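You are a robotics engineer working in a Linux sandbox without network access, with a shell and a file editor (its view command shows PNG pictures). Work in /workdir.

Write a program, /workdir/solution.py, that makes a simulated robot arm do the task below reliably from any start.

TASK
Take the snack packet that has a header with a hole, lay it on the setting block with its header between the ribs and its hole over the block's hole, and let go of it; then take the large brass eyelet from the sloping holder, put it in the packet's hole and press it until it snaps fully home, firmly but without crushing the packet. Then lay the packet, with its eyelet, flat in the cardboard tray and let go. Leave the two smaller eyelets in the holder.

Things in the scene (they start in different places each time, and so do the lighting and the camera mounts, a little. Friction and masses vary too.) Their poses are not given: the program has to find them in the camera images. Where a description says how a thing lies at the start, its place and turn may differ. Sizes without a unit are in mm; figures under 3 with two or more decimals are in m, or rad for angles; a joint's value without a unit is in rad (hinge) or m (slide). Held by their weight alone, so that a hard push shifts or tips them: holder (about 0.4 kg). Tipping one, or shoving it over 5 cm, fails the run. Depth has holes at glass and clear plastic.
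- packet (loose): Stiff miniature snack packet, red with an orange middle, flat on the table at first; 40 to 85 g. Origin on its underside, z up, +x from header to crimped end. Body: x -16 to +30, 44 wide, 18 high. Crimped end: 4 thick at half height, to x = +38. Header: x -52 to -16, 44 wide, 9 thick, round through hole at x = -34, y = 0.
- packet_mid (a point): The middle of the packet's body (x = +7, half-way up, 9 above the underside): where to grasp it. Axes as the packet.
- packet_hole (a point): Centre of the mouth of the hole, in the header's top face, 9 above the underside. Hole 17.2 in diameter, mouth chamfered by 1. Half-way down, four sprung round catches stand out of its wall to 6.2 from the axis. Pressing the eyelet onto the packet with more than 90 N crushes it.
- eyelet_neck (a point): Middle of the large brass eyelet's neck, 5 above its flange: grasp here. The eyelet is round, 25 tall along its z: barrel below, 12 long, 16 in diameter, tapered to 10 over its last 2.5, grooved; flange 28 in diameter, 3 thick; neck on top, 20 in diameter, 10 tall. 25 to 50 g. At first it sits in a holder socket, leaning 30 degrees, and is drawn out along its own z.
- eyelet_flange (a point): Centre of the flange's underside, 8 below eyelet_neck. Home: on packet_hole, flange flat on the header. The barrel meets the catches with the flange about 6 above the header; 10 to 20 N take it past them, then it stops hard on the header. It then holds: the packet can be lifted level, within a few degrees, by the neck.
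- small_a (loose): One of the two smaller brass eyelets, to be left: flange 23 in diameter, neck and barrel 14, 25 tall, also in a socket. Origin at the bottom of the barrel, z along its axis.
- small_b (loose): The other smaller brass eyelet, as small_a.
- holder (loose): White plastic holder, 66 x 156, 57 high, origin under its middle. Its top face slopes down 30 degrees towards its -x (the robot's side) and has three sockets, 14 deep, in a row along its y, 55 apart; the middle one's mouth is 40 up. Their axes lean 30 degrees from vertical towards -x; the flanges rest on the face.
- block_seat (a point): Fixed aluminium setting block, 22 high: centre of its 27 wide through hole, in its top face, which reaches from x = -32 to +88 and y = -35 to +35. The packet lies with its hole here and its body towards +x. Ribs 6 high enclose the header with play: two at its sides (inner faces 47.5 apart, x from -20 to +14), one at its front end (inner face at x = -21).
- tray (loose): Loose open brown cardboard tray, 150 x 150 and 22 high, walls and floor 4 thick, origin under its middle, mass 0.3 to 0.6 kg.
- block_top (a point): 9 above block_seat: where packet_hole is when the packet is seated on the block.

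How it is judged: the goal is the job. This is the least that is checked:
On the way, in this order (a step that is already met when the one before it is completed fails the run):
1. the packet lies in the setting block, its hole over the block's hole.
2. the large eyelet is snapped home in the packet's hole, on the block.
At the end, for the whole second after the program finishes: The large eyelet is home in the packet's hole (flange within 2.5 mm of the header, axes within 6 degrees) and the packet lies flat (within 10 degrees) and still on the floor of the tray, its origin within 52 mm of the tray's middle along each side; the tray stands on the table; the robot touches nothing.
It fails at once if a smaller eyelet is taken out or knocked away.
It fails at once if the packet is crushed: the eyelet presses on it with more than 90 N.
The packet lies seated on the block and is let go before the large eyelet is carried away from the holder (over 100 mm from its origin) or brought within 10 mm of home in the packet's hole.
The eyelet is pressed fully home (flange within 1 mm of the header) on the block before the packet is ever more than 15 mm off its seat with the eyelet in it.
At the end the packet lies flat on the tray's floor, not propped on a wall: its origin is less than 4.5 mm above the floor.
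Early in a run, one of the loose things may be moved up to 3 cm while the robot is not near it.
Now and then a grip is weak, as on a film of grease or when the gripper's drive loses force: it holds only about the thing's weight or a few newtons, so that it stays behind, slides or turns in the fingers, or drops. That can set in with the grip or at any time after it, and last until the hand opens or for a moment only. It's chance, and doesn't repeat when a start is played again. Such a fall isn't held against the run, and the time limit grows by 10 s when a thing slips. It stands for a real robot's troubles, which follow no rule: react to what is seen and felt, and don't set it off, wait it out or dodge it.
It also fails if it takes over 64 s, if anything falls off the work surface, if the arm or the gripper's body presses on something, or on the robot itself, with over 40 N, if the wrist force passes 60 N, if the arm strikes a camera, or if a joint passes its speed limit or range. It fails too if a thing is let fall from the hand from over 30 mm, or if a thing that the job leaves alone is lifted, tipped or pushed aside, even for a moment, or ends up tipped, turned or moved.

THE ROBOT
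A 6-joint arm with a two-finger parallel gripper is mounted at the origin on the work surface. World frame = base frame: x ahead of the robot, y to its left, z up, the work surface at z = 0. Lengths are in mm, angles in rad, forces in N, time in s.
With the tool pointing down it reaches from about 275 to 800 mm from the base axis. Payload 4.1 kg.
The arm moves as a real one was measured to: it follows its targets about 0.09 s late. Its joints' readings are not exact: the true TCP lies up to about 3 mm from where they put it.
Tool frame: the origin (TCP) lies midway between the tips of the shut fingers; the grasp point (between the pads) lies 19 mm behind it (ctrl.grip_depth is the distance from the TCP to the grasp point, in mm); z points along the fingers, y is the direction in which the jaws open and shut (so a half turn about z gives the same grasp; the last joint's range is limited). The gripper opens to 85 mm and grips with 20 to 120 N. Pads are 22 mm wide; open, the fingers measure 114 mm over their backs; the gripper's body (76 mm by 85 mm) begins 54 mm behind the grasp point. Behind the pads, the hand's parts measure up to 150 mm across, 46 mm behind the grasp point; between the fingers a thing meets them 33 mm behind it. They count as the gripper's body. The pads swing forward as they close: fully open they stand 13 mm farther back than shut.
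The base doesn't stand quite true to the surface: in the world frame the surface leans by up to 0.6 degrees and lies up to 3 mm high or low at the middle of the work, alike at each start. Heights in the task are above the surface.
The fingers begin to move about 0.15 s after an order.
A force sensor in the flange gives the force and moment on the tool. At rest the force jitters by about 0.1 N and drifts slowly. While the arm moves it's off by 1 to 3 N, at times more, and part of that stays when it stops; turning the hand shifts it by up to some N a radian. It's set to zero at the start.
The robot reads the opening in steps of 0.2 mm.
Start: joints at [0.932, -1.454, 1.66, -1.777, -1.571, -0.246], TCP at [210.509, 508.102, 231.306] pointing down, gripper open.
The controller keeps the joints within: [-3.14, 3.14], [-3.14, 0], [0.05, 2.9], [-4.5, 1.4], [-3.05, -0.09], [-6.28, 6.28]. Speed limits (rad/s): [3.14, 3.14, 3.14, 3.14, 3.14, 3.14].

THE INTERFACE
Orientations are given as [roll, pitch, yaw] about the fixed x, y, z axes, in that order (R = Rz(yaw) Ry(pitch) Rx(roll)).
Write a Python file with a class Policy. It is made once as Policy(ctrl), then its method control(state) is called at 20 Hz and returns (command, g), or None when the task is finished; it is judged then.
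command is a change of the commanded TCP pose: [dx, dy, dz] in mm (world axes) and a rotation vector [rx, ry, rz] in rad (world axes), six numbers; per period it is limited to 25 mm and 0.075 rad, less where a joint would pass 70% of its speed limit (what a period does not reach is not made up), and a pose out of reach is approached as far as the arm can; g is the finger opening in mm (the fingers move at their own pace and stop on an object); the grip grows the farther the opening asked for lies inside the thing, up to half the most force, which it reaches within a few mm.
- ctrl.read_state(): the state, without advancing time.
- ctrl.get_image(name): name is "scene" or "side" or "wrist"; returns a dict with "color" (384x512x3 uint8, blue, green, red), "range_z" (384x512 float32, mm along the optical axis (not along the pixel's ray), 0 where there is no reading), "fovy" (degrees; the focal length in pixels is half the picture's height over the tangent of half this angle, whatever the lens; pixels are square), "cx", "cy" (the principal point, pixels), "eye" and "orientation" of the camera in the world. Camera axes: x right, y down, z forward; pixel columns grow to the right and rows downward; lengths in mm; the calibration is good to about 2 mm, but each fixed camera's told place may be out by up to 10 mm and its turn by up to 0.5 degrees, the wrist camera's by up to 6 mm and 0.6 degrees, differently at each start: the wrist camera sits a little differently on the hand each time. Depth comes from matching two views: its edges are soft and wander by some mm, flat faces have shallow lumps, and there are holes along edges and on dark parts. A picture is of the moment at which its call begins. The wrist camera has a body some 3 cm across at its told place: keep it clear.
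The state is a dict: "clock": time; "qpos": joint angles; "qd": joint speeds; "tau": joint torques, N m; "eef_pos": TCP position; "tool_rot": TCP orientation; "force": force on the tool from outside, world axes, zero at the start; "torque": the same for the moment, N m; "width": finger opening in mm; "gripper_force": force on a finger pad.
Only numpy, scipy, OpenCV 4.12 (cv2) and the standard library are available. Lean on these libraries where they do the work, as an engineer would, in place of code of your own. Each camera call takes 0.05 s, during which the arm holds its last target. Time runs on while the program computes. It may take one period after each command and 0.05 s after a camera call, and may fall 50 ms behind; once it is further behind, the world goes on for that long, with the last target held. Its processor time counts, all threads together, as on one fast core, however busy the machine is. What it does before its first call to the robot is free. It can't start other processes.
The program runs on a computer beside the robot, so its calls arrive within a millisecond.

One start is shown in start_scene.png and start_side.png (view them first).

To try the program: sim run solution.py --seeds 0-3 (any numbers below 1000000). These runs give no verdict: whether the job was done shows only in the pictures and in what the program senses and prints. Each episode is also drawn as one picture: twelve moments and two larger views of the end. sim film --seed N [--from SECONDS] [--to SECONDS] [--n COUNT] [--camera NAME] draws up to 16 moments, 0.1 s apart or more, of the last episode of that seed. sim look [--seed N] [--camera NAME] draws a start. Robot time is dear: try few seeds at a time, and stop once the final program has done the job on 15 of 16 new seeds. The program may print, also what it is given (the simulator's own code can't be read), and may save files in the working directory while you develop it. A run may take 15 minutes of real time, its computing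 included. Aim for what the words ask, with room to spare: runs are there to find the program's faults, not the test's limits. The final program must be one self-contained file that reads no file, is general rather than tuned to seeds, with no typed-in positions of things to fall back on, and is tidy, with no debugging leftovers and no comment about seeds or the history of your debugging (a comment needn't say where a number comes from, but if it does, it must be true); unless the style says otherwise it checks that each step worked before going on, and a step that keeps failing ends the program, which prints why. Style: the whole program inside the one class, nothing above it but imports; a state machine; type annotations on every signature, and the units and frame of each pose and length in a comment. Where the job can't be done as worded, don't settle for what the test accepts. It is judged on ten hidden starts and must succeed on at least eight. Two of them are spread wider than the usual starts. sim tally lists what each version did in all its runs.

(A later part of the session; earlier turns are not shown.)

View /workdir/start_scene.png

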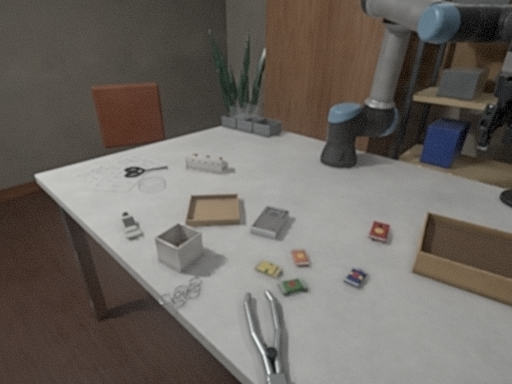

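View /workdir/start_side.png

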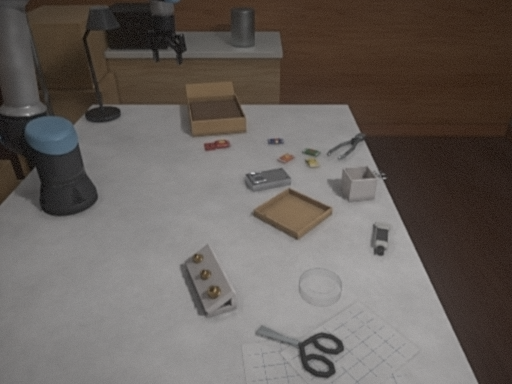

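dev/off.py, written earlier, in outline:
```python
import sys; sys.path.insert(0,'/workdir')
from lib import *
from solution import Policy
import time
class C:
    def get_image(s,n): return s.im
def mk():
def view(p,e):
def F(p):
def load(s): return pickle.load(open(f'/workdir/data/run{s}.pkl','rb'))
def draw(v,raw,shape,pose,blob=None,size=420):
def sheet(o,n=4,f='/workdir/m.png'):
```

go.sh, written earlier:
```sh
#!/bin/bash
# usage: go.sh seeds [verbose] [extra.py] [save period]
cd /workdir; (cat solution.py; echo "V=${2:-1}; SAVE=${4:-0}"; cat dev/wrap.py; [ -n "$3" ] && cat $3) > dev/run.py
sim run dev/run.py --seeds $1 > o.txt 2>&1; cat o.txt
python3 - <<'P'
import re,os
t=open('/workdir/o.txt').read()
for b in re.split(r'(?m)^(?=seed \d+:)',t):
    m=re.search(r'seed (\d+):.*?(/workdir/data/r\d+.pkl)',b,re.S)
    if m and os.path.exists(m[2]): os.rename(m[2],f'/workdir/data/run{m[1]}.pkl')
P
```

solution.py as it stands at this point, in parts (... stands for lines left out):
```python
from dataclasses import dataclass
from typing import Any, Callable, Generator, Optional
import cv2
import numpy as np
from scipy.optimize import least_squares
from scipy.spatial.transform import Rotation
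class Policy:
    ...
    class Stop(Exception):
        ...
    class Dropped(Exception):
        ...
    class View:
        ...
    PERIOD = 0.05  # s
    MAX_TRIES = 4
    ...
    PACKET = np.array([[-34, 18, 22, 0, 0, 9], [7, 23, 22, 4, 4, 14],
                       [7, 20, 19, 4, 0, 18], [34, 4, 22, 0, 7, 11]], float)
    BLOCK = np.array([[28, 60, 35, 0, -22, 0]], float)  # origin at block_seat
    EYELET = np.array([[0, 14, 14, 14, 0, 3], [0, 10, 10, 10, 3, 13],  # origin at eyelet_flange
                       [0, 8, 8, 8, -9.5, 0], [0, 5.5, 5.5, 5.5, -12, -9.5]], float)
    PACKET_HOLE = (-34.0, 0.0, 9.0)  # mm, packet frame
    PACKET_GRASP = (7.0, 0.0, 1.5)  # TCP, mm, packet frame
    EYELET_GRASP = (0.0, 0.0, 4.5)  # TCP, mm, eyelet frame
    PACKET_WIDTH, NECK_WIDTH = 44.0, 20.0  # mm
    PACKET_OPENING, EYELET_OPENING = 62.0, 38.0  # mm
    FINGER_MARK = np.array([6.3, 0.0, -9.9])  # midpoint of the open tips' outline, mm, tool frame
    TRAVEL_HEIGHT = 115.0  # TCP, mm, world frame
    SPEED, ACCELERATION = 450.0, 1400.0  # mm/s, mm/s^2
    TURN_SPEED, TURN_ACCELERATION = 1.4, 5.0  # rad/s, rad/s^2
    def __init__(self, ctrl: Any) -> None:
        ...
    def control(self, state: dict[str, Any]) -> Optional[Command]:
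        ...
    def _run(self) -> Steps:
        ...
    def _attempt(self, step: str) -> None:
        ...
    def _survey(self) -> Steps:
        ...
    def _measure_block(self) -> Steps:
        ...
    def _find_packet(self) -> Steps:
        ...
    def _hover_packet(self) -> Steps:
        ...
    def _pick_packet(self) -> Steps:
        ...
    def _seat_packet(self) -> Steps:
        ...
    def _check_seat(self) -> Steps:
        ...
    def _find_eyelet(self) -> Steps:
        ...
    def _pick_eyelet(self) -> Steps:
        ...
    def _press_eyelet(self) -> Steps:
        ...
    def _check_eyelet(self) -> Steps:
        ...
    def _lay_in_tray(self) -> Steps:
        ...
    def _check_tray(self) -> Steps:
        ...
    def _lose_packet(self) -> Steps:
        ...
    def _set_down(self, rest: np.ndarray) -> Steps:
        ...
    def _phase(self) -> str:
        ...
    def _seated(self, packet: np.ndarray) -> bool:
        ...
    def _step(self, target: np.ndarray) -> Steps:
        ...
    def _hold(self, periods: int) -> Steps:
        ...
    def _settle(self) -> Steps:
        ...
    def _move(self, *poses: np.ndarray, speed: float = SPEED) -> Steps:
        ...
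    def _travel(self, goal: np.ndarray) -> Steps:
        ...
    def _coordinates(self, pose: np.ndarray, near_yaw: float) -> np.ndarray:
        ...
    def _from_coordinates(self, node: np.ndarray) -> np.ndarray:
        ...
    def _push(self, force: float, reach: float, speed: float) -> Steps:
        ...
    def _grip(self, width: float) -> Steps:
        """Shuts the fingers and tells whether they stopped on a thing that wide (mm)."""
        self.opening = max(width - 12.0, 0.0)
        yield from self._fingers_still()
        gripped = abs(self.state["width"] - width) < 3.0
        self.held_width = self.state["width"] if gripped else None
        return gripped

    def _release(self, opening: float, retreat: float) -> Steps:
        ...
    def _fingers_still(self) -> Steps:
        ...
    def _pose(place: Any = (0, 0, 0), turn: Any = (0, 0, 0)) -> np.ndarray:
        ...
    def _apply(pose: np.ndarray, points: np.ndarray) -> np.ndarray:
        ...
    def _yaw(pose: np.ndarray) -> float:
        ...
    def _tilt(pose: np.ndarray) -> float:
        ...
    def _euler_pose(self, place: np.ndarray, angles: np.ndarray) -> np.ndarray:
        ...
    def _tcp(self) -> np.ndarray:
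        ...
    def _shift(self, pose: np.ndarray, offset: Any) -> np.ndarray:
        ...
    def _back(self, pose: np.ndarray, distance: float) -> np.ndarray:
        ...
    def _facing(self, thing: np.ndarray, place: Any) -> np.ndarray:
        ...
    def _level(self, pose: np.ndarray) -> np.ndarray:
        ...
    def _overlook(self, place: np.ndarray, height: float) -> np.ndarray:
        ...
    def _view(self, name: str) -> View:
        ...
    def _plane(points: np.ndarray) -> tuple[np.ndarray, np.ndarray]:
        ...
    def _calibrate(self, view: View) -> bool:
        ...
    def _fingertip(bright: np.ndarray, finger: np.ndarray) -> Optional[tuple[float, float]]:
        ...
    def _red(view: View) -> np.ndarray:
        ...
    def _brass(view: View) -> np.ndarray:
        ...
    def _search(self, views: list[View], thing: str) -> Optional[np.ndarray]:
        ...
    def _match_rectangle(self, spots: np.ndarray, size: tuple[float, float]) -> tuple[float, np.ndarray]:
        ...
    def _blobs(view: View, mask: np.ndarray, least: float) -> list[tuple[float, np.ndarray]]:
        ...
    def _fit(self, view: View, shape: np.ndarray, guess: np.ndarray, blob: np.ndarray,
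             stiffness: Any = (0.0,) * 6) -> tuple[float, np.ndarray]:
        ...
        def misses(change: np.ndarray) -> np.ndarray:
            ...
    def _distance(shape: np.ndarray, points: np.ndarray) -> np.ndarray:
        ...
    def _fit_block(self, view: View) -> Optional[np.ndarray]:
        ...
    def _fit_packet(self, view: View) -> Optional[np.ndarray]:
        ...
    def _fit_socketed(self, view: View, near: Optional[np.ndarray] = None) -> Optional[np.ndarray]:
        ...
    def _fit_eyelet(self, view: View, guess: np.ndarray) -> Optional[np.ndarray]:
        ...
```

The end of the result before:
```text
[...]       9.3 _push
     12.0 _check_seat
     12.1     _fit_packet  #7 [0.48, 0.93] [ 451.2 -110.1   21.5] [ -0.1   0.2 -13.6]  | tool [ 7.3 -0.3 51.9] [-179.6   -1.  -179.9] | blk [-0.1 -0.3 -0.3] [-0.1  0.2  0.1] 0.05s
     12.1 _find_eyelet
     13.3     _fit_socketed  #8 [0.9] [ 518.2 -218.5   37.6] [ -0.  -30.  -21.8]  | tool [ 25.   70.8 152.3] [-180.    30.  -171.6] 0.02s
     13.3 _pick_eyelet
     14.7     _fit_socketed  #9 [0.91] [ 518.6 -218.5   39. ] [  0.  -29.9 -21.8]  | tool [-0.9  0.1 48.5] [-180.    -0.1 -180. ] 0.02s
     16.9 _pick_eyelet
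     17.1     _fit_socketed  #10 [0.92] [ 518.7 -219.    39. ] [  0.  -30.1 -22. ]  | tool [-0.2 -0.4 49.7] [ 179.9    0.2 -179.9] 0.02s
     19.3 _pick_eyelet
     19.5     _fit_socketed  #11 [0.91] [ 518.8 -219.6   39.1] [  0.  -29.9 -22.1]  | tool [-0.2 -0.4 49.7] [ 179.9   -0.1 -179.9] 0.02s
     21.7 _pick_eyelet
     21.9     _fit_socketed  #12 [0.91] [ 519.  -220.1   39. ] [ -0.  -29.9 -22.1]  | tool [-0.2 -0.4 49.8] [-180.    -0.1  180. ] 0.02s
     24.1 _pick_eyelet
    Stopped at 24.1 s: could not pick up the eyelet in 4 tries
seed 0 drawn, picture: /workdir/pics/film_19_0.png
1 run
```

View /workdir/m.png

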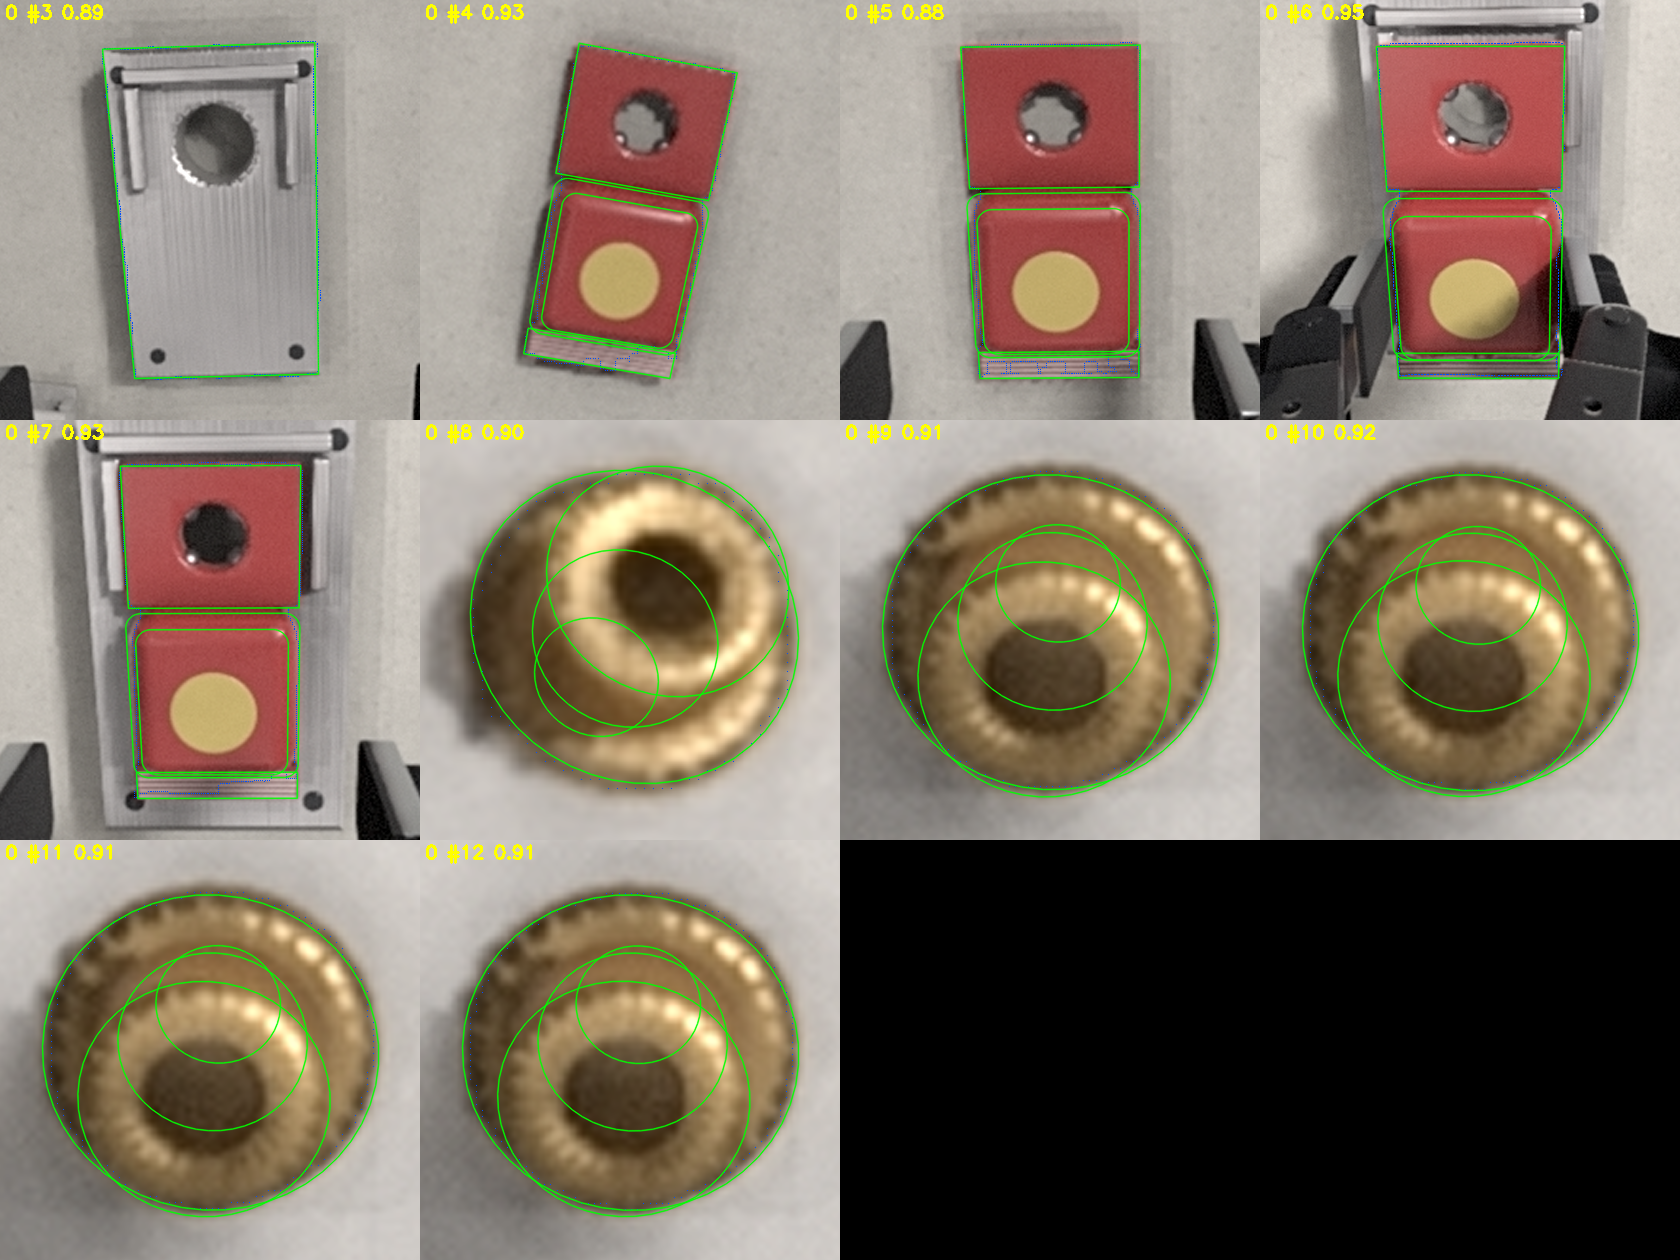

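```bash
cd /workdir/dev; cat > lg.py <<'E'
from off import *
r=load(sys.argv[1]);a,b=float(sys.argv[2]),float(sys.argv[3]);k=int(sys.argv[4]) if len(sys.argv)>4 else 1
for st,t,g,c in r['log'][::k]:
    if a<=st['clock']<=b: print(f"{st['clock']:.2f} {c:14s}",st['eef_pos'],t[:3,3]-st['eef_pos'],'F',st['force'].round(1),'T',st['torque'],f"g{g:.0f} w{st['width']:.1f} gf{st['gripper_force']:.1f}")
E
python3 lg.py 0 6.1 7.3; python3 lg.py 0 9.2 11.6 ; python3 lg.py 0 15.2 16.6
```

```text
6.12 _pick_packet   [487.58 311.93   7.71] [-0.01  0.04 -1.08] F [-6.7 -3.4 -0.3] T [-0.11  0.23 -0.03] g62 w62.1 gf0.0
6.17 _pick_packet   [487.64 311.94   7.53] [-0.07  0.03 -1.65] F [-6.9 -3.4  0.2] T [-0.12  0.22 -0.04] g62 w62.1 gf0.0
6.22 _pick_packet   [487.67 311.95   7.05] [-0.1   0.02 -1.92] F [-6.5 -4.1 -0.1] T [-0.13  0.22 -0.02] g62 w62.1 gf0.0
6.27 _pick_packet   [487.66 311.98   6.38] [-0.09 -0.   -1.63] F [-6.7 -4.1 -0.5] T [-0.12  0.2  -0.03] g62 w62.1 gf0.0
6.32 _pick_packet   [487.65 311.96   5.65] [-0.08  0.01 -0.9 ] F [-6.6 -3.7 -0.3] T [-0.13  0.23 -0.02] g62 w62.1 gf0.0
6.37 _pick_packet   [487.63 311.95   5.11] [-0.06  0.03 -0.36] F [-6.5 -3.7 -0.3] T [-0.12  0.21 -0.03] g62 w62.1 gf0.0
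6.42 _pick_packet   [487.62 311.94   4.86] [-0.04  0.03 -0.1 ] F [-6.5 -3.6 -0.3] T [-0.14  0.22 -0.02] g32 w62.1 gf0.0
6.47 _pick_packet   [487.64 311.96   4.83] [-0.06  0.01 -0.07] F [-6.6 -3.6  0.1] T [-0.12  0.23 -0.03] g32 w62.1 gf0.0
6.52 _pick_packet   [487.63 311.96   4.8 ] [-0.05  0.02 -0.05] F [-6.4 -3.7 -0. ] T [-0.12  0.2  -0.03] g32 w62.1 gf0.0
6.57 _pick_packet   [487.65 311.96   4.83] [-0.07  0.01 -0.08] F [-6.4 -3.9 -0.2] T [-0.12  0.21 -0.02] g32 w62.1 gf0.0
6.62 _pick_packet   [487.66 311.97   4.84] [-0.08  0.   -0.09] F [-6.4 -3.4 -0.1] T [-0.12  0.21 -0.03] g32 w56.1 gf0.0
6.67 _pick_packet   [487.65 311.96   4.82] [-0.08  0.01 -0.07] F [-6.4 -3.8 -0.2] T [-0.13  0.23 -0.02] g32 w48.8 gf0.0
6.72 _pick_packet   [487.85 312.02   5.08] [-0.28 -0.05 -0.33] F [-3.8 -3.3  5.5] T [-0.01 -0.24 -0.03] g32 w42.5 gf64.7
6.77 _pick_packet   [487.94 312.07   5.19] [-0.37 -0.09 -0.44] F [-6.5 -3.7  4.4] T [-0.09  0.23 -0.03] g32 w42.5 gf64.6
6.82 _seat_packet   [487.94 312.07   5.18] [-0.36 -0.1   2.63] F [-6.4 -3.5  4. ] T [-0.11  0.21 -0.03] g32 w42.5 gf64.6
6.87 _seat_packet   [487.84 312.03   5.34] [-0.27 -0.05  8.6 ] F [-6.8 -3.4 -1.3] T [-0.1   0.2  -0.03] g32 w42.5 gf64.0
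6.92 _seat_packet   [487.43 311.86   6.74] [ 0.14  0.11 16.38] F [-7.3 -3.7 -2.1] T [-0.13  0.24 -0.03] g32 w42.5 gf64.0
6.97 _seat_packet   [487.28 311.79  11.  ] [ 0.3   0.18 24.38] F [-7.2 -4.2 -2.9] T [-0.15  0.21 -0.03] g32 w42.5 gf64.0
7.02 _seat_packet   [487.24 311.78  18.32] [ 0.34  0.19 32.37] F [-6.8 -4.2 -3. ] T [-0.13  0.22 -0.02] g32 w42.5 gf64.0
7.07 _seat_packet   [487.26 311.78  28.75] [ 0.31  0.19 40.31] F [-7.2 -3.8 -2.6] T [-0.13  0.23 -0.02] g32 w42.5 gf64.0
7.12 _seat_packet   [487.34 311.81  42.27] [ 0.01 -3.02 42.1 ] F [-6.8 -3.1 -2.2] T [-0.13  0.22 -0.02] g32 w42.5 gf64.0
7.17 _seat_packet   [487.56 311.62  58.54] [-0.64 -9.2  38.09] F [-6.2 -1.6  0.4] T [ 0.02  0.18 -0.03] g32 w42.5 gf64.0
7.22 _seat_packet   [487.73 309.92  74.9 ] [ -1.47 -17.05  30.92] F [-6.8 -1.4  0.2] T [ 0.11  0.2  -0.03] g32 w42.5 gf64.0
7.27 _seat_packet   [487.58 305.36  88.99] [ -2.2  -25.22  22.95] F [-7.1 -1.1  0.9] T [ 0.14  0.18 -0.04] g32 w42.5 gf64.0
9.22 _seat_packet   [ 458.05 -111.34   32.17] [ 0.08 -0.06 -0.05] F [-6.8 -5.4 -0.5] T [-0.16  0.24 -0.05] g32 w42.5 gf63.9
9.27 _push          [ 458.11 -111.37   32.1 ] [ 0.02 -0.03 -0.28] F [-6.5 -5.  -0.2] T [-0.16  0.24 -0.03] g32 w42.5 gf63.9
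9.32 _push          [ 458.14 -111.38   32.09] [-0.01 -0.02 -0.57] F [-6.8 -5.1 -0.3] T [-0.16  0.23 -0.03] g32 w42.5 gf63.9
9.37 _push          [ 458.17 -111.4    31.97] [-0.04 -0.   -0.74] F [-6.3 -5.  -0.5] T [-0.16  0.24 -0.03] g32 w42.5 gf63.9
9.42 _push          [ 458.19 -111.4    31.72] [-0.06 -0.   -0.8 ] F [-6.7 -5.1 -0.6] T [-0.14  0.24 -0.04] g32 w42.5 gf63.9
9.47 _push          [ 458.17 -111.41   31.42] [-0.05  0.01 -0.8 ] F [-6.7 -5.4 -0.5] T [-0.16  0.24 -0.03] g32 w42.5 gf63.9
9.52 _push          [ 458.18 -111.4    31.13] [-0.05  0.   -0.8 ] F [-6.7 -5.4 -0.8] T [-0.17  0.23 -0.02] g32 w42.5 gf63.9
9.57 _push          [ 458.18 -111.39   30.84] [-0.05 -0.01 -0.81] F [-6.7 -5.3 -0.5] T [-0.17  0.23 -0.04] g32 w42.5 gf63.9
9.62 _push          [ 458.18 -111.39   30.54] [-0.05 -0.01 -0.81] F [-6.7 -5.4 -0.5] T [-0.17  0.22 -0.04] g32 w42.5 gf63.9
9.67 _push          [ 458.18 -111.4    30.24] [-0.05 -0.   -0.81] F [-7.2 -5.8 -0.4] T [-0.18  0.26 -0.05] g32 w42.5 gf63.9
9.72 _push          [ 458.17 -111.4    29.93] [-0.04  0.   -0.8 ] F [-7.  -5.7 -0.7] T [-0.17  0.24 -0.03] g32 w42.5 gf63.9
9.77 _push          [ 458.17 -111.39   29.63] [-0.04 -0.01 -0.8 ] F [-7.2 -5.6 -0.4] T [-0.2   0.23 -0.04] g32 w42.5 gf63.9
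9.82 _push          [ 458.18 -111.4    29.34] [-0.05  0.   -0.82] F [-6.6 -5.6 -0.6] T [-0.19  0.22 -0.03] g32 w42.5 gf63.9
9.87 _push          [ 458.18 -111.41   29.04] [-0.05  0.01 -0.82] F [-6.8 -5.7 -0.7] T [-0.16  0.23 -0.03] g32 w42.5 gf63.9
9.92 _push          [ 458.16 -111.38   28.71] [-0.03 -0.02 -0.78] F [-6.8 -5.6 -0.1] T [-0.18  0.23 -0.04] g32 w42.5 gf63.9
9.97 _push          [ 458.17 -111.4    28.43] [-0.04 -0.   -0.8 ] F [-7.2 -6.  -0.4] T [-0.18  0.23 -0.05] g32 w42.5 gf63.9
10.02 _push          [ 458.17 -111.39   28.13] [-0.04 -0.01 -0.8 ] F [-7.4 -5.9 -0.2] T [-0.19  0.25 -0.03] g32 w42.5 gf63.9
10.07 _push          [ 458.16 -111.39   27.83] [-0.03 -0.02 -0.8 ] F [-7.  -5.8 -0.2] T [-0.18  0.24 -0.03] g32 w42.5 gf63.9
10.12 _push          [ 458.19 -111.39   27.54] [-0.06 -0.01 -0.82] F [-6.5 -5.5 -0.2] T [-0.17  0.24 -0.04] g32 w42.5 gf63.9
10.17 _push          [ 458.17 -111.39   27.23] [-0.04 -0.01 -0.81] F [-6.9 -5.1 -0.2] T [-0.16  0.23 -0.02] g32 w42.5 gf63.9
10.22 _push          [ 458.16 -111.39   26.92] [-0.03 -0.01 -0.8 ] F [-6.9 -5.6 -0.4] T [-0.17  0.22 -0.04] g32 w42.5 gf63.9
10.27 _push          [ 458.15 -111.39   26.62] [-0.02 -0.01 -0.8 ] F [-6.8 -5.4 -0.6] T [-0.17  0.23 -0.03] g32 w42.5 gf63.9
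10.32 _push          [ 458.17 -111.41   26.32] [-0.04  0.01 -0.8 ] F [-6.7 -5.8 -0.3] T [-0.19  0.25 -0.04] g32 w42.5 gf63.9
10.37 _push          [ 458.16 -111.4    26.03] [-0.03 -0.   -0.8 ] F [-7.  -5.6 -0.2] T [-0.18  0.22 -0.03] g32 w42.5 gf63.9
10.42 _push          [ 458.18 -111.39   25.74] [-0.05 -0.01 -0.82] F [-6.8 -5.4 -0. ] T [-0.17  0.23 -0.03] g32 w42.5 gf63.9
10.47 _push          [ 458.17 -111.4    25.44] [-0.05  0.   -0.81] F [-6.3 -4.9 -0.3] T [-0.17  0.23 -0.02] g32 w42.5 gf63.9
10.52 _push          [ 458.15 -111.38   25.11] [-0.02 -0.02 -0.78] F [-6.8 -5.  -0.6] T [-0.17  0.24 -0.03] g32 w42.5 gf63.9
10.57 _push          [ 458.17 -111.4    24.83] [-0.04 -0.   -0.8 ] F [-6.9 -5.4 -0.4] T [-0.16  0.24 -0.03] g32 w42.5 gf63.9
10.62 _push          [ 458.16 -111.38   24.53] [-0.03 -0.02 -0.8 ] F [-6.8 -5.1 -0.2] T [-0.17  0.25 -0.05] g32 w42.5 gf63.9
10.67 _push          [ 458.16 -111.39   24.22] [-0.03 -0.01 -0.79] F [-6.3 -5.2 -0.1] T [-0.17  0.21 -0.04] g32 w42.5 gf63.9
10.72 _push          [ 458.19 -111.4    23.94] [-0.06  0.   -0.58] F [-6.6 -5.1  1.6] T [-0.09  0.31 -0.06] g32 w42.5 gf64.1
10.77 _push          [ 458.23 -111.43   23.72] [-0.1   0.03 -0.39] F [-7.2 -4.7  3.3] T [ 0.02  0.46 -0.04] g32 w42.5 gf64.4
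10.82 _push          [ 458.26 -111.43   23.6 ] [-0.13  0.03 -0.26] F [-7.6 -4.6  5. ] T [ 0.12  0.62 -0.05] g32 w42.5 gf64.6
10.87 _push          [ 458.33 -111.46   23.61] [-0.2   0.06 -0.26] F [-7.5 -4.5  5.6] T [ 0.15  0.64 -0.03] g32 w42.5 gf64.6
10.92 _push          [ 458.32 -111.46   23.59] [-0.19  0.06 -0.22] F [-7.6 -4.5  5.5] T [ 0.14  0.66 -0.05] g32 w42.5 gf64.6
10.97 _push          [ 458.33 -111.46   23.61] [-0.2   0.06 -0.23] F [-7.7 -4.5  5.3] T [ 0.11  0.63 -0.04] g32 w42.5 gf64.6
11.02 _push          [ 458.32 -111.46   23.61] [-0.19  0.06 -0.24] F [-7.4 -4.6  4.8] T [ 0.1   0.61 -0.03] g62 w42.5 gf64.6
11.07 _push          [ 458.31 -111.46   23.61] [-0.18  0.06 -0.24] F [-7.4 -4.4  4.7] T [ 0.09  0.6  -0.02] g62 w42.5 gf64.6
11.12 _push          [ 458.32 -111.46   23.62] [-0.19  0.06 -0.24] F [-7.6 -4.7  4.6] T [ 0.1   0.56 -0.02] g62 w42.5 gf64.6
11.17 _push          [ 458.32 -111.47   23.62] [-0.19  0.07 -0.25] F [-7.6 -4.7  4.7] T [ 0.07  0.57 -0.04] g62 w42.5 gf64.6
11.22 _push          [ 458.24 -111.43   23.52] [-0.11  0.03 -0.15] F [-7.2 -4.8 -0. ] T [-0.14  0.25 -0.02] g62 w48.5 gf0.0
11.27 _push          [ 458.2  -111.42   23.47] [-0.08  0.02 -0.09] F [-7.  -5.   0.4] T [-0.15  0.25 -0.04] g62 w55.8 gf0.0
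11.32 _push          [ 458.21 -111.42   23.46] [-0.09  0.02 -0.09] F [-7.2 -5.2  0.3] T [-0.16  0.24 -0.04] g62 w61.5 gf0.0
11.37 _push          [ 458.22 -111.42   23.46] [-0.09  0.02 -0.09] F [-7.3 -5.   0.4] T [-0.16  0.25 -0.04] g62 w62.1 gf0.0
11.42 _push          [ 458.2  -111.42   23.45] [-0.07  0.01 -0.08] F [-7.1 -5.4  0.4] T [-0.17  0.25 -0.04] g62 w62.1 gf0.0
11.47 _push          [ 458.21 -111.43   23.44] [-0.11  0.06  3.05] F [-7.3 -5.   0.2] T [-0.16  0.26 -0.05] g62 w62.1 gf0.0
11.52 _push          [ 458.12 -111.37   23.61] [-0.08  0.07  9.14] F [-7.  -5.1 -0.7] T [-0.18  0.25 -0.04] g62 w62.1 gf0.0
11.57 _push          [ 457.95 -111.26   25.39] [-0.01  0.06 16.73] F [-6.9 -4.8 -1.9] T [-0.14  0.26 -0.04] g62 w62.1 gf0.0
15.22 _pick_eyelet   [ 513.94 -216.7    47.75] [ 2.54 -0.99 -4.86] F [-5.4 -4.9 -3.3] T [ 0.19  0.98 -0.14] g38 w38.1 gf0.0
15.27 _pick_eyelet   [ 515.48 -217.28   44.6 ] [ 1.01 -0.41 -1.72] F [-5.5 -5.  -3.7] T [ 0.19  0.97 -0.14] g38 w38.1 gf0.0
15.32 _pick_eyelet   [ 516.12 -217.55   43.22] [ 0.37 -0.14 -0.34] F [-5.5 -5.1 -3.1] T [ 0.19  0.97 -0.12] g38 w38.1 gf0.0
15.37 _pick_eyelet   [ 516.38 -217.64   42.88] [ 0.11 -0.04  0.01] F [-5.9 -4.7 -3.2] T [ 0.18  0.96 -0.12] g38 w38.1 gf0.0
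15.42 _pick_eyelet   [ 516.46 -217.69   42.85] [0.03 0.01 0.04] F [-6.4 -5.  -2.9] T [ 0.19  0.98 -0.15] g8 w38.1 gf0.0
15.47 _pick_eyelet   [ 516.51 -217.68   42.88] [-0.02  0.    0.  ] F [-5.9 -5.  -3. ] T [ 0.19  0.98 -0.13] g8 w38.1 gf0.0
15.52 _pick_eyelet   [ 516.52 -217.7    42.91] [-0.03  0.02 -0.03] F [-6.2 -5.2 -2.8] T [ 0.18  0.96 -0.12] g8 w38.1 gf0.0
15.57 _pick_eyelet   [ 516.53 -217.69   42.94] [-0.05  0.   -0.05] F [-5.9 -4.9 -2.9] T [ 0.18  0.97 -0.13] g8 w38.1 gf0.0
15.62 _pick_eyelet   [ 516.54 -217.72   42.96] [-0.06  0.03 -0.08] F [-5.8 -5.1 -2.8] T [ 0.19  0.95 -0.13] g8 w32.1 gf0.0
15.67 _pick_eyelet   [ 516.53 -217.71   42.95] [-0.04  0.03 -0.07] F [-5.9 -5.  -3.1] T [ 0.17  0.96 -0.12] g8 w24.7 gf0.0
15.72 _pick_eyelet   [ 516.57 -217.74   43.02] [-0.08  0.06 -0.14] F [-6.3 -4.3  2.1] T [ 0.09  0.6  -0.09] g8 w17.7 gf40.1
15.77 _pick_eyelet   [ 516.65 -217.77   43.16] [-0.16  0.09 -0.27] F [-6.2 -4.6 -0.4] T [ 0.17  0.79 -0.09] g8 w16.7 gf58.5
15.82 _pick_eyelet   [ 516.66 -217.77   43.17] [-0.17  0.09 -0.29] F [-6.2 -4.6 -0.7] T [ 0.18  0.8  -0.09] g8 w16.7 gf58.5
15.87 _pick_eyelet   [ 516.63 -217.78   43.15] [-0.15  0.1  -0.27] F [-6.2 -4.3 -0.8] T [ 0.16  0.8  -0.11] g38 w16.7 gf58.5
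15.92 _pick_eyelet   [ 516.64 -217.78   43.16] [-0.15  0.1  -0.27] F [-6.2 -4.6 -0.9] T [ 0.16  0.78 -0.11] g38 w16.7 gf58.5
15.97 _pick_eyelet   [ 516.65 -217.8    43.18] [-0.16  0.12 -0.3 ] F [-6.  -4.4 -0.9] T [ 0.17  0.8  -0.11] g38 w16.7 gf58.5
16.02 _pick_eyelet   [ 516.64 -217.79   43.16] [-0.15  0.1  -0.27] F [-6.1 -4.4 -0.9] T [ 0.17  0.79 -0.1 ] g38 w16.7 gf58.5
16.07 _pick_eyelet   [ 516.58 -217.75   43.06] [-0.09  0.07 -0.17] F [-5.5 -5.  -3.3] T [ 0.2   0.97 -0.12] g38 w22.6 gf0.0
16.12 _pick_eyelet   [ 516.54 -217.72   42.99] [-0.06  0.03 -0.11] F [-5.7 -4.7 -3.1] T [ 0.2   0.96 -0.12] g38 w29.9 gf0.0
16.17 _pick_eyelet   [ 516.54 -217.71   42.97] [-0.05  0.02 -0.08] F [-5.7 -4.8 -2.9] T [ 0.19  0.96 -0.12] g38 w36.9 gf0.0
16.22 _pick_eyelet   [ 516.53 -217.72   42.97] [-0.04  0.04 -0.09] F [-5.8 -4.8 -2.9] T [ 0.2   0.97 -0.13] g38 w37.9 gf0.0
16.27 _pick_eyelet   [ 516.53 -217.72   42.97] [-0.05  0.03 -0.08] F [-5.7 -5.1 -2.9] T [ 0.18  0.97 -0.12] g38 w38.1 gf0.0
16.32 _pick_eyelet   [ 516.54 -217.73   42.97] [-1.35  0.57  2.36] F [-5.9 -4.6 -3.1] T [ 0.18  0.96 -0.14] g38 w38.1 gf0.0
16.37 _pick_eyelet   [ 516.37 -217.72   43.08] [-3.78  1.6   7.12] F [-5.4 -5.2 -3.8] T [ 0.19  0.98 -0.14] g38 w38.1 gf0.0
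16.42 _pick_eyelet   [ 515.5  -217.32   44.42] [-6.81  2.76 13.1 ] F [-5.4 -5.4 -4.5] T [ 0.21  0.98 -0.13] g38 w38.1 gf0.0
16.47 _pick_eyelet   [ 513.54 -216.51   47.88] [-10.05   4.04  19.39] F [-4.9 -5.1 -4.2] T [ 0.19  0.95 -0.1 ] g38 w38.1 gf0.0
16.52 _pick_eyelet   [ 510.37 -215.25   53.75] [-10.79   4.34  20.84] F [-5.2 -4.7 -4.1] T [ 0.18  0.96 -0.13] g38 w38.1 gf0.0
16.57 _pick_eyelet   [ 506.17 -213.58   61.81] [-9.19  3.72 17.66] F [-6.  -4.2 -2.9] T [ 0.21  0.96 -0.13] g38 w38.1 gf0.0
```

```bash
cd /workdir; sed -i 's/gripped = abs(self.state\["width"\] - width) < 3.0/gripped = width - 6.0 < self.state["width"] < width + 3.0/' solution.py; dev/go.sh 1 1 "" 100; cd dev; python3 off.py 1; python3 - <<'E'
from off import *
r=load(1)
for st,t,g,c in r['log']:
    if c=='_push' and 17<st['clock']<30 and st['width']<25: print(f"{st['clock']:.2f}",st['eef_pos'],t[:3,3]-st['eef_pos'],'F',st['force'].round(1),'T',st['torque'],f"g{g:.0f} w{st['width']:.1f} gf{st['gripper_force']:.1f}")
E
```

View /workdir/m.png

```text
seed 1: ran (33.37 s, 0.28 s of it while the program computed)
  peaks (forces smoothed over 0.04 s; joint_speed as a share of its limit): {'wrist_N': 28.93, 'joint_speed': 0.63}
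  printed:
    /workdir/data/r1892578369.pkl
      0.0 _survey
      0.0     _search packet #1 [] [542. 265.  -2.] [  0.   0. 105.]  0.04s
      0.0     _search block #1 [] [580.2 120.8  -6.5] [ 0.   0.  22.5]  0.11s
      0.0     _search holder #1 [] [ 565.4 -298.5   -9.2] [0.  0.  7.5]  0.11s
      0.0     _search tray #1 [] [638.2 -99.7  -8.1] [ 0.   0.  37.5]  0.05s
      0.4 _measure_block
      2.8     _search block #3 [] [582.1 122.6   2. ] [ 0.   0.  22.5]  0.02s
      2.8     _fit_block  #3 [0.91] [553.8 110.1  24. ] [ 0.  0. 24.]  | tool [55.3 -7.7 66.4] [180.    0.  178.5] 0.05s
      2.8 _find_packet
      3.8     _fit_packet  #4 [0.55, 0.92] [540.2 260.4   3.1] [  0.4   0.5 -78.3]  | tool [ 33.5   6.4 131.9] [-179.6   -0.5  -79.2] 0.04s
      3.8 _hover_packet
      5.9     _fit_packet  #5 [0.52, 0.94] [530.  240.3   2.5] [ -1.    1.5 -77.7]  | tool [-10.6 -14.   52. ] [179.   -1.5 179.5] 0.05s
      5.9 _pick_packet
      7.3 _seat_packet
      9.6     _fit_packet  #6 [0.47, 0.91] [584.4 124.3  46.1] [ 1.5 -0.5 23.7]  | tool [7.1 0.2 1.6] [-178.5    0.5 -179.7] | blk [-0.3  0.7 21.8] [ 1.5 -0.5 -0.3] 0.05s
     10.1 _push
     12.7 _check_seat
     12.8     _fit_packet  #7 [0.5, 0.9] [584.6 123.8  23.7] [ 0.  -0.  24.5]  | tool [ 7.5  0.2 51.7] [-178.5    0.6  179.7] | blk [-0.3 -0.3 -0.4] [ 0.  -0.   0.6] 0.04s
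     12.8 _find_eyelet
     14.5     _fit_socketed  #8 [0.9] [ 563.6 -351.1   37.7] [  0.  -30.2   6.9]  | tool [ 53.1 -37.2 152.2] [-180.    30.2 -162.7] 0.02s
     14.5 _pick_eyelet
     15.4     _fit_socketed  #9 [0.91] [ 562.5 -351.8   38.4] [  0.  -30.3   6.6]  | tool [ 0.4 -0.5 48.2] [ 179.8    0.1 -179.8] 0.03s
     17.1 _press_eyelet
     19.1     _fit_eyelet  #10 [0.78] [553.5 109.6  60.1] [ 1.2  0.5 24.5]  | tool [0.2 0.  5.1] [-178.8   -0.4 -180. ] | hole [-0.1 -0.  27.5] [ 1.1  0.5 -0. ] 0.02s
     19.6 _push
     23.7 _check_eyelet
     24.3     _fit_packet  #11 [0.53, 0.94] [584.9 126.9  24. ] [ 0.4 -0.3 25.2]  | tool [ 5.4  2.7 51.2] [-179.6    0.3  179.3] | blk [ 1.3  2.  -0.2] [ 0.4 -0.3  1.2] 0.04s
     24.3     _fit_eyelet  #11 [0.89] [554.  112.3  32.9] [ 1.   0.9 25.2]  | tool [39.7  2.2 42.2] [-179.    -0.9  179.3] | hole [-0.2 -0.   0.1] [0.6 1.2 0. ] 0.02s
     24.3 _pick_packet
     25.6 _lay_in_tray
     26.9     _search tray #12 [] [640.2 -96.3   0.3] [ 0.   0.  37.5]  0.02s
     27.7     _fit_packet  #13 [0.48, 0.93] [647.  -93.5  36.7] [-0.3  0.1 24.8]  | tool [ 6.8 -0.4  2.2] [-180.     0.1 -179.6] 0.04s
     28.2 _push
     32.0 _check_tray
     32.0     _fit_packet  #14 [0.54, 0.95] [646.5 -92.9   5.3] [ 0.8  2.7 25.2]  | tool [ 6.6  0.1 62.7] [-179.2   -2.5 -179.6] 0.04s
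    Done at 32.0 s
seed 1 drawn, picture: /workdir/pics/film_20_1.png
1 run
19.57 [553.68 109.87  52.66] [ 0.09 -0.03 -0.22] F [-1.4  6.5 -0.3] T [ 0.07  0.05 -0.12] g8 w16.5 gf58.6
19.62 [553.73 109.85  52.67] [ 0.05 -0.01 -0.53] F [-1.8  6.2 -0.2] T [ 0.06  0.03 -0.11] g8 w16.5 gf58.6
19.68 [553.75 109.83  52.53] [ 0.02  0.01 -0.68] F [-2.1  6.5  0.1] T [ 0.05  0.03 -0.13] g8 w16.5 gf58.6
19.73 [553.76 109.85  52.28] [ 0.01 -0.01 -0.73] F [-2.1  6.6 -0.5] T [ 0.06  0.03 -0.11] g8 w16.5 gf58.6
19.77 [553.75 109.84  51.99] [ 0.02 -0.   -0.74] F [-1.8  6.2 -0.7] T [ 0.06  0.05 -0.13] g8 w16.5 gf58.6
19.82 [553.75 109.84  51.7 ] [ 0.02 -0.   -0.75] F [-1.9  6.2 -0.4] T [ 0.07  0.03 -0.1 ] g8 w16.5 gf58.6
19.88 [553.75 109.83  51.4 ] [ 0.02  0.01 -0.75] F [-1.6  6.3 -0.6] T [ 0.05  0.03 -0.11] g8 w16.5 gf58.6
19.93 [553.75 109.84  51.1 ] [ 0.02  0.   -0.75] F [-1.8  6.3 -0.9] T [ 0.05  0.04 -0.1 ] g8 w16.5 gf58.6
19.98 [553.74 109.87  50.8 ] [ 0.03 -0.03 -0.75] F [-2.   6.2 -0.4] T [ 0.04  0.04 -0.13] g8 w16.5 gf58.6
20.02 [553.75 109.84  50.48] [ 0.02 -0.   -0.74] F [-1.9  6.6 -0.6] T [ 0.06  0.03 -0.11] g8 w16.5 gf58.6
20.07 [553.74 109.85  50.19] [ 0.03 -0.01 -0.74] F [-2.2  6.2 -0.5] T [ 0.04  0.03 -0.11] g8 w16.5 gf58.6
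20.12 [553.73 109.86  49.88] [ 0.04 -0.02 -0.74] F [-2.1  6.7 -0.4] T [ 0.06  0.04 -0.11] g8 w16.5 gf58.6
20.18 [553.73 109.83  49.57] [ 0.05  0.01 -0.72] F [-2.1  6.8 -0.3] T [ 0.06  0.03 -0.12] g8 w16.5 gf58.6
20.23 [553.75 109.85  49.29] [ 0.02 -0.01 -0.75] F [-1.8  6.8 -0.2] T [ 0.07  0.03 -0.11] g8 w16.5 gf58.6
20.27 [553.75 109.83  48.99] [ 0.02  0.01 -0.75] F [-1.9  6.8 -0.4] T [ 0.06  0.03 -0.09] g8 w16.5 gf58.6
20.32 [553.76 109.84  48.69] [ 0.01  0.   -0.75] F [-1.9  6.7 -0.6] T [ 0.06  0.02 -0.1 ] g8 w16.5 gf58.6
20.38 [553.75 109.84  48.39] [ 0.02 -0.   -0.75] F [-1.9  6.6 -0.7] T [ 0.06  0.02 -0.11] g8 w16.5 gf58.6
20.43 [553.73 109.85  48.09] [ 0.04 -0.01 -0.75] F [-1.4  7.  -1.1] T [ 0.07  0.04 -0.11] g8 w16.5 gf58.6
20.48 [553.77 109.84  47.82] [ 0.    0.   -0.77] F [-1.6  6.8 -0.9] T [ 0.06  0.03 -0.13] g8 w16.5 gf58.6
20.52 [553.75 109.84  47.49] [ 0.02  0.   -0.74] F [-1.4  6.8 -0.5] T [ 0.05  0.02 -0.12] g8 w16.5 gf58.6
20.57 [553.74 109.83  47.19] [ 0.03  0.01 -0.75] F [-1.6  6.5 -0.6] T [ 0.05  0.05 -0.12] g8 w16.5 gf58.6
20.62 [553.75 109.83  46.89] [ 0.02  0.01 -0.75] F [-1.6  6.1 -0.5] T [ 0.06  0.03 -0.11] g8 w16.5 gf58.6
20.68 [553.75 109.83  46.59] [ 0.02  0.01 -0.74] F [-1.4  6.2 -0. ] T [ 0.04  0.05 -0.12] g8 w16.5 gf58.6
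20.73 [553.76 109.84  46.31] [ 0.01 -0.   -0.76] F [-1.9  6.   0.1] T [ 0.06  0.02 -0.11] g8 w16.5 gf58.6
20.77 [553.75 109.84  46.  ] [ 0.02 -0.   -0.76] F [-1.9  6.3  0.2] T [ 0.04  0.04 -0.11] g8 w16.5 gf58.6
20.82 [553.75 109.85  45.7 ] [ 0.03 -0.01 -0.75] F [-2.   6.5  1. ] T [ 0.11  0.09 -0.11] g8 w16.5 gf58.7
20.88 [553.77 109.86  45.44] [ 0.   -0.02 -0.79] F [-2.4  6.3  1.8] T [ 0.12  0.17 -0.1 ] g8 w16.5 gf58.8
20.93 [553.86 109.88  45.25] [-0.09 -0.03 -0.9 ] F [-2.6  6.6  3.6] T [ 0.14  0.24 -0.12] g8 w16.5 gf58.9
20.98 [553.91 109.89  45.04] [-0.14 -0.05 -1.  ] F [-2.7  6.9  5.1] T [ 0.17  0.35 -0.12] g8 w16.5 gf59.1
21.02 [553.99 109.88  44.86] [-0.22 -0.04 -1.11] F [-2.9  6.9  6.2] T [ 0.19  0.4  -0.13] g8 w16.5 gf59.2
21.07 [554.03 109.89  44.64] [-0.26 -0.04 -1.2 ] F [-3.5  6.7  7.7] T [ 0.18  0.5  -0.12] g8 w16.5 gf59.4
21.12 [554.09 109.89  44.42] [-0.32 -0.05 -1.27] F [-3.3  6.9  8. ] T [ 0.19  0.46 -0.1 ] g8 w16.5 gf59.5
21.18 [554.12 109.9   44.15] [-0.35 -0.06 -1.31] F [-2.6  6.8  7.3] T [ 0.09  0.43 -0.1 ] g8 w16.5 gf59.5
21.23 [554.1  109.88  43.85] [-0.33 -0.04 -1.31] F [-2.6  6.6  5.6] T [ 0.23  0.33 -0.12] g8 w16.5 gf59.3
21.27 [554.07 109.89  43.49] [-0.3  -0.05 -1.25] F [-2.   6.4  6.4] T [ 0.01  0.27 -0.12] g8 w16.5 gf59.3
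21.32 [554.07 109.86  43.17] [-0.3  -0.01 -1.23] F [-2.1  6.2  6.1] T [-0.06  0.24 -0.09] g8 w16.5 gf59.3
21.38 [554.07 109.87  42.86] [-0.3  -0.03 -1.22] F [-2.1  6.1  5.6] T [ 0.08  0.16 -0.14] g8 w16.5 gf59.2
21.43 [554.04 109.87  42.51] [-0.27 -0.02 -1.16] F [-1.7  7.1  4. ] T [ 0.18  0.13 -0.13] g8 w16.5 gf59.0
21.48 [553.99 109.87  42.12] [-0.22 -0.03 -1.08] F [-1.7  6.9  2.5] T [ 0.   -0.04 -0.11] g8 w16.5 gf58.8
21.52 [553.91 109.82  41.73] [-0.13  0.02 -0.98] F [-1.4  7.3  0.9] T [ 0.08  0.06 -0.13] g8 w16.5 gf58.7
21.57 [553.79 109.84  41.29] [-0.02  0.   -0.85] F [-1.1  6.9 -0.5] T [ 0.05 -0.1  -0.11] g8 w16.5 gf58.7
21.62 [553.72 109.86  40.89] [ 0.05 -0.02 -0.75] F [-1.7  6.8 -0.7] T [ 0.08  0.08 -0.12] g8 w16.5 gf58.8
21.68 [553.69 109.86  40.55] [ 0.08 -0.01 -0.71] F [-1.6  6.9 -0.6] T [ 0.04  0.04 -0.12] g8 w16.5 gf58.7
21.73 [553.69 109.85  40.24] [ 0.08 -0.01 -0.7 ] F [-1.9  6.6 -0.4] T [ 0.05  0.08 -0.11] g8 w16.5 gf58.7
21.77 [553.71 109.84  39.96] [ 0.06  0.   -0.72] F [-1.2  6.9 -0.7] T [ 0.07  0.05 -0.11] g8 w16.5 gf58.7
21.82 [553.7  109.85  39.63] [ 0.07 -0.   -0.69] F [-1.4  7.3 -0.2] T [ 0.06  0.06 -0.12] g8 w16.5 gf58.7
21.88 [553.71 109.86  39.35] [ 0.06 -0.02 -0.7 ] F [-1.4  7.  -0.4] T [ 0.07  0.07 -0.11] g8 w16.5 gf58.7
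21.93 [553.7  109.85  39.05] [ 0.07 -0.   -0.7 ] F [-1.9  6.8 -0.6] T [ 0.07  0.05 -0.13] g8 w16.5 gf58.7
21.98 [553.7  109.84  38.73] [ 0.07 -0.   -0.69] F [-2.1  6.9 -0.9] T [ 0.07  0.05 -0.11] g8 w16.5 gf58.7
22.02 [553.7  109.85  38.44] [ 0.07 -0.   -0.7 ] F [-1.9  6.8 -0.1] T [ 0.04  0.04 -0.12] g8 w16.5 gf58.8
22.07 [553.79 109.81  38.22] [-0.01  0.03 -0.77] F [-1.8  6.4  1.7] T [-0.05  0.13 -0.13] g8 w16.5 gf59.0
22.12 [553.86 109.79  38.04] [-0.08  0.05 -0.9 ] F [-2.9  6.6  4.9] T [-0.    0.38 -0.12] g8 w16.5 gf59.3
22.18 [553.99 109.81  37.95] [-0.22  0.04 -1.1 ] F [-3.4  6.8  7.8] T [ 0.04  0.52 -0.13] g8 w16.5 gf59.6
22.23 [554.13 109.8   37.84] [-0.36  0.04 -1.3 ] F [-3.8  6.3 11.1] T [ 0.02  0.72 -0.11] g8 w16.5 gf59.9
22.27 [554.27 109.8   37.74] [-0.5   0.04 -1.5 ] F [-3.8  6.2 13.8] T [ 0.04  0.74 -0.11] g8 w16.5 gf60.2
22.32 [554.42 109.81  37.65] [-0.64  0.04 -1.67] F [-4.8  6.7 16.3] T [ 0.02  0.92 -0.14] g8 w16.5 gf60.5
22.38 [554.55 109.79  37.57] [-0.78  0.05 -1.78] F [-5.8  6.1 20. ] T [ 0.    1.16 -0.14] g8 w16.5 gf60.9
22.43 [554.66 109.78  37.48] [-0.89  0.06 -1.85] F [-6.3  6.2 22.2] T [-0.05  1.32 -0.13] g8 w16.5 gf61.2
22.48 [554.79 109.76  37.45] [-1.01  0.08 -1.92] F [-6.6  6.3 24.4] T [-0.07  1.42 -0.14] g8 w16.5 gf61.4
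22.52 [554.88 109.76  37.4 ] [-1.11  0.08 -1.94] F [-7.4  5.8 26.2] T [-0.1   1.54 -0.12] g8 w16.5 gf61.5
22.57 [554.94 109.77  37.4 ] [-1.17  0.07 -1.99] F [-7.6  6.4 27.1] T [-0.11  1.59 -0.13] g8 w16.5 gf61.7
22.62 [554.97 109.76  37.36] [-1.2   0.08 -1.99] F [-8.   5.9 27.8] T [-0.12  1.63 -0.14] g8 w16.5 gf61.7
22.68 [555.03 109.72  37.36] [-1.26  0.12 -2.02] F [-7.7  6.2 28.4] T [-0.1   1.64 -0.13] g8 w16.5 gf61.8
22.73 [555.03 109.75  37.35] [-1.26  0.09 -2.  ] F [-7.6  6.2 28.5] T [-0.13  1.68 -0.12] g62 w16.5 gf61.8
22.77 [555.04 109.74  37.34] [-1.27  0.1  -1.99] F [-7.6  6.2 28.7] T [-0.13  1.7  -0.13] g62 w16.5 gf61.8
22.82 [555.05 109.76  37.33] [-1.28  0.08 -1.98] F [-7.8  6.1 28.7] T [-0.12  1.7  -0.12] g62 w16.5 gf61.8
22.88 [555.05 109.74  37.35] [-1.28  0.1  -2.  ] F [-7.8  6.2 29. ] T [-0.12  1.7  -0.12] g62 w16.5 gf61.8
22.93 [554.66 109.78  36.76] [-0.89  0.06 -1.41] F [-1.4  7.7 -0. ] T [ 0.08  0.04 -0.13] g62 w22.4 gf0.0
```

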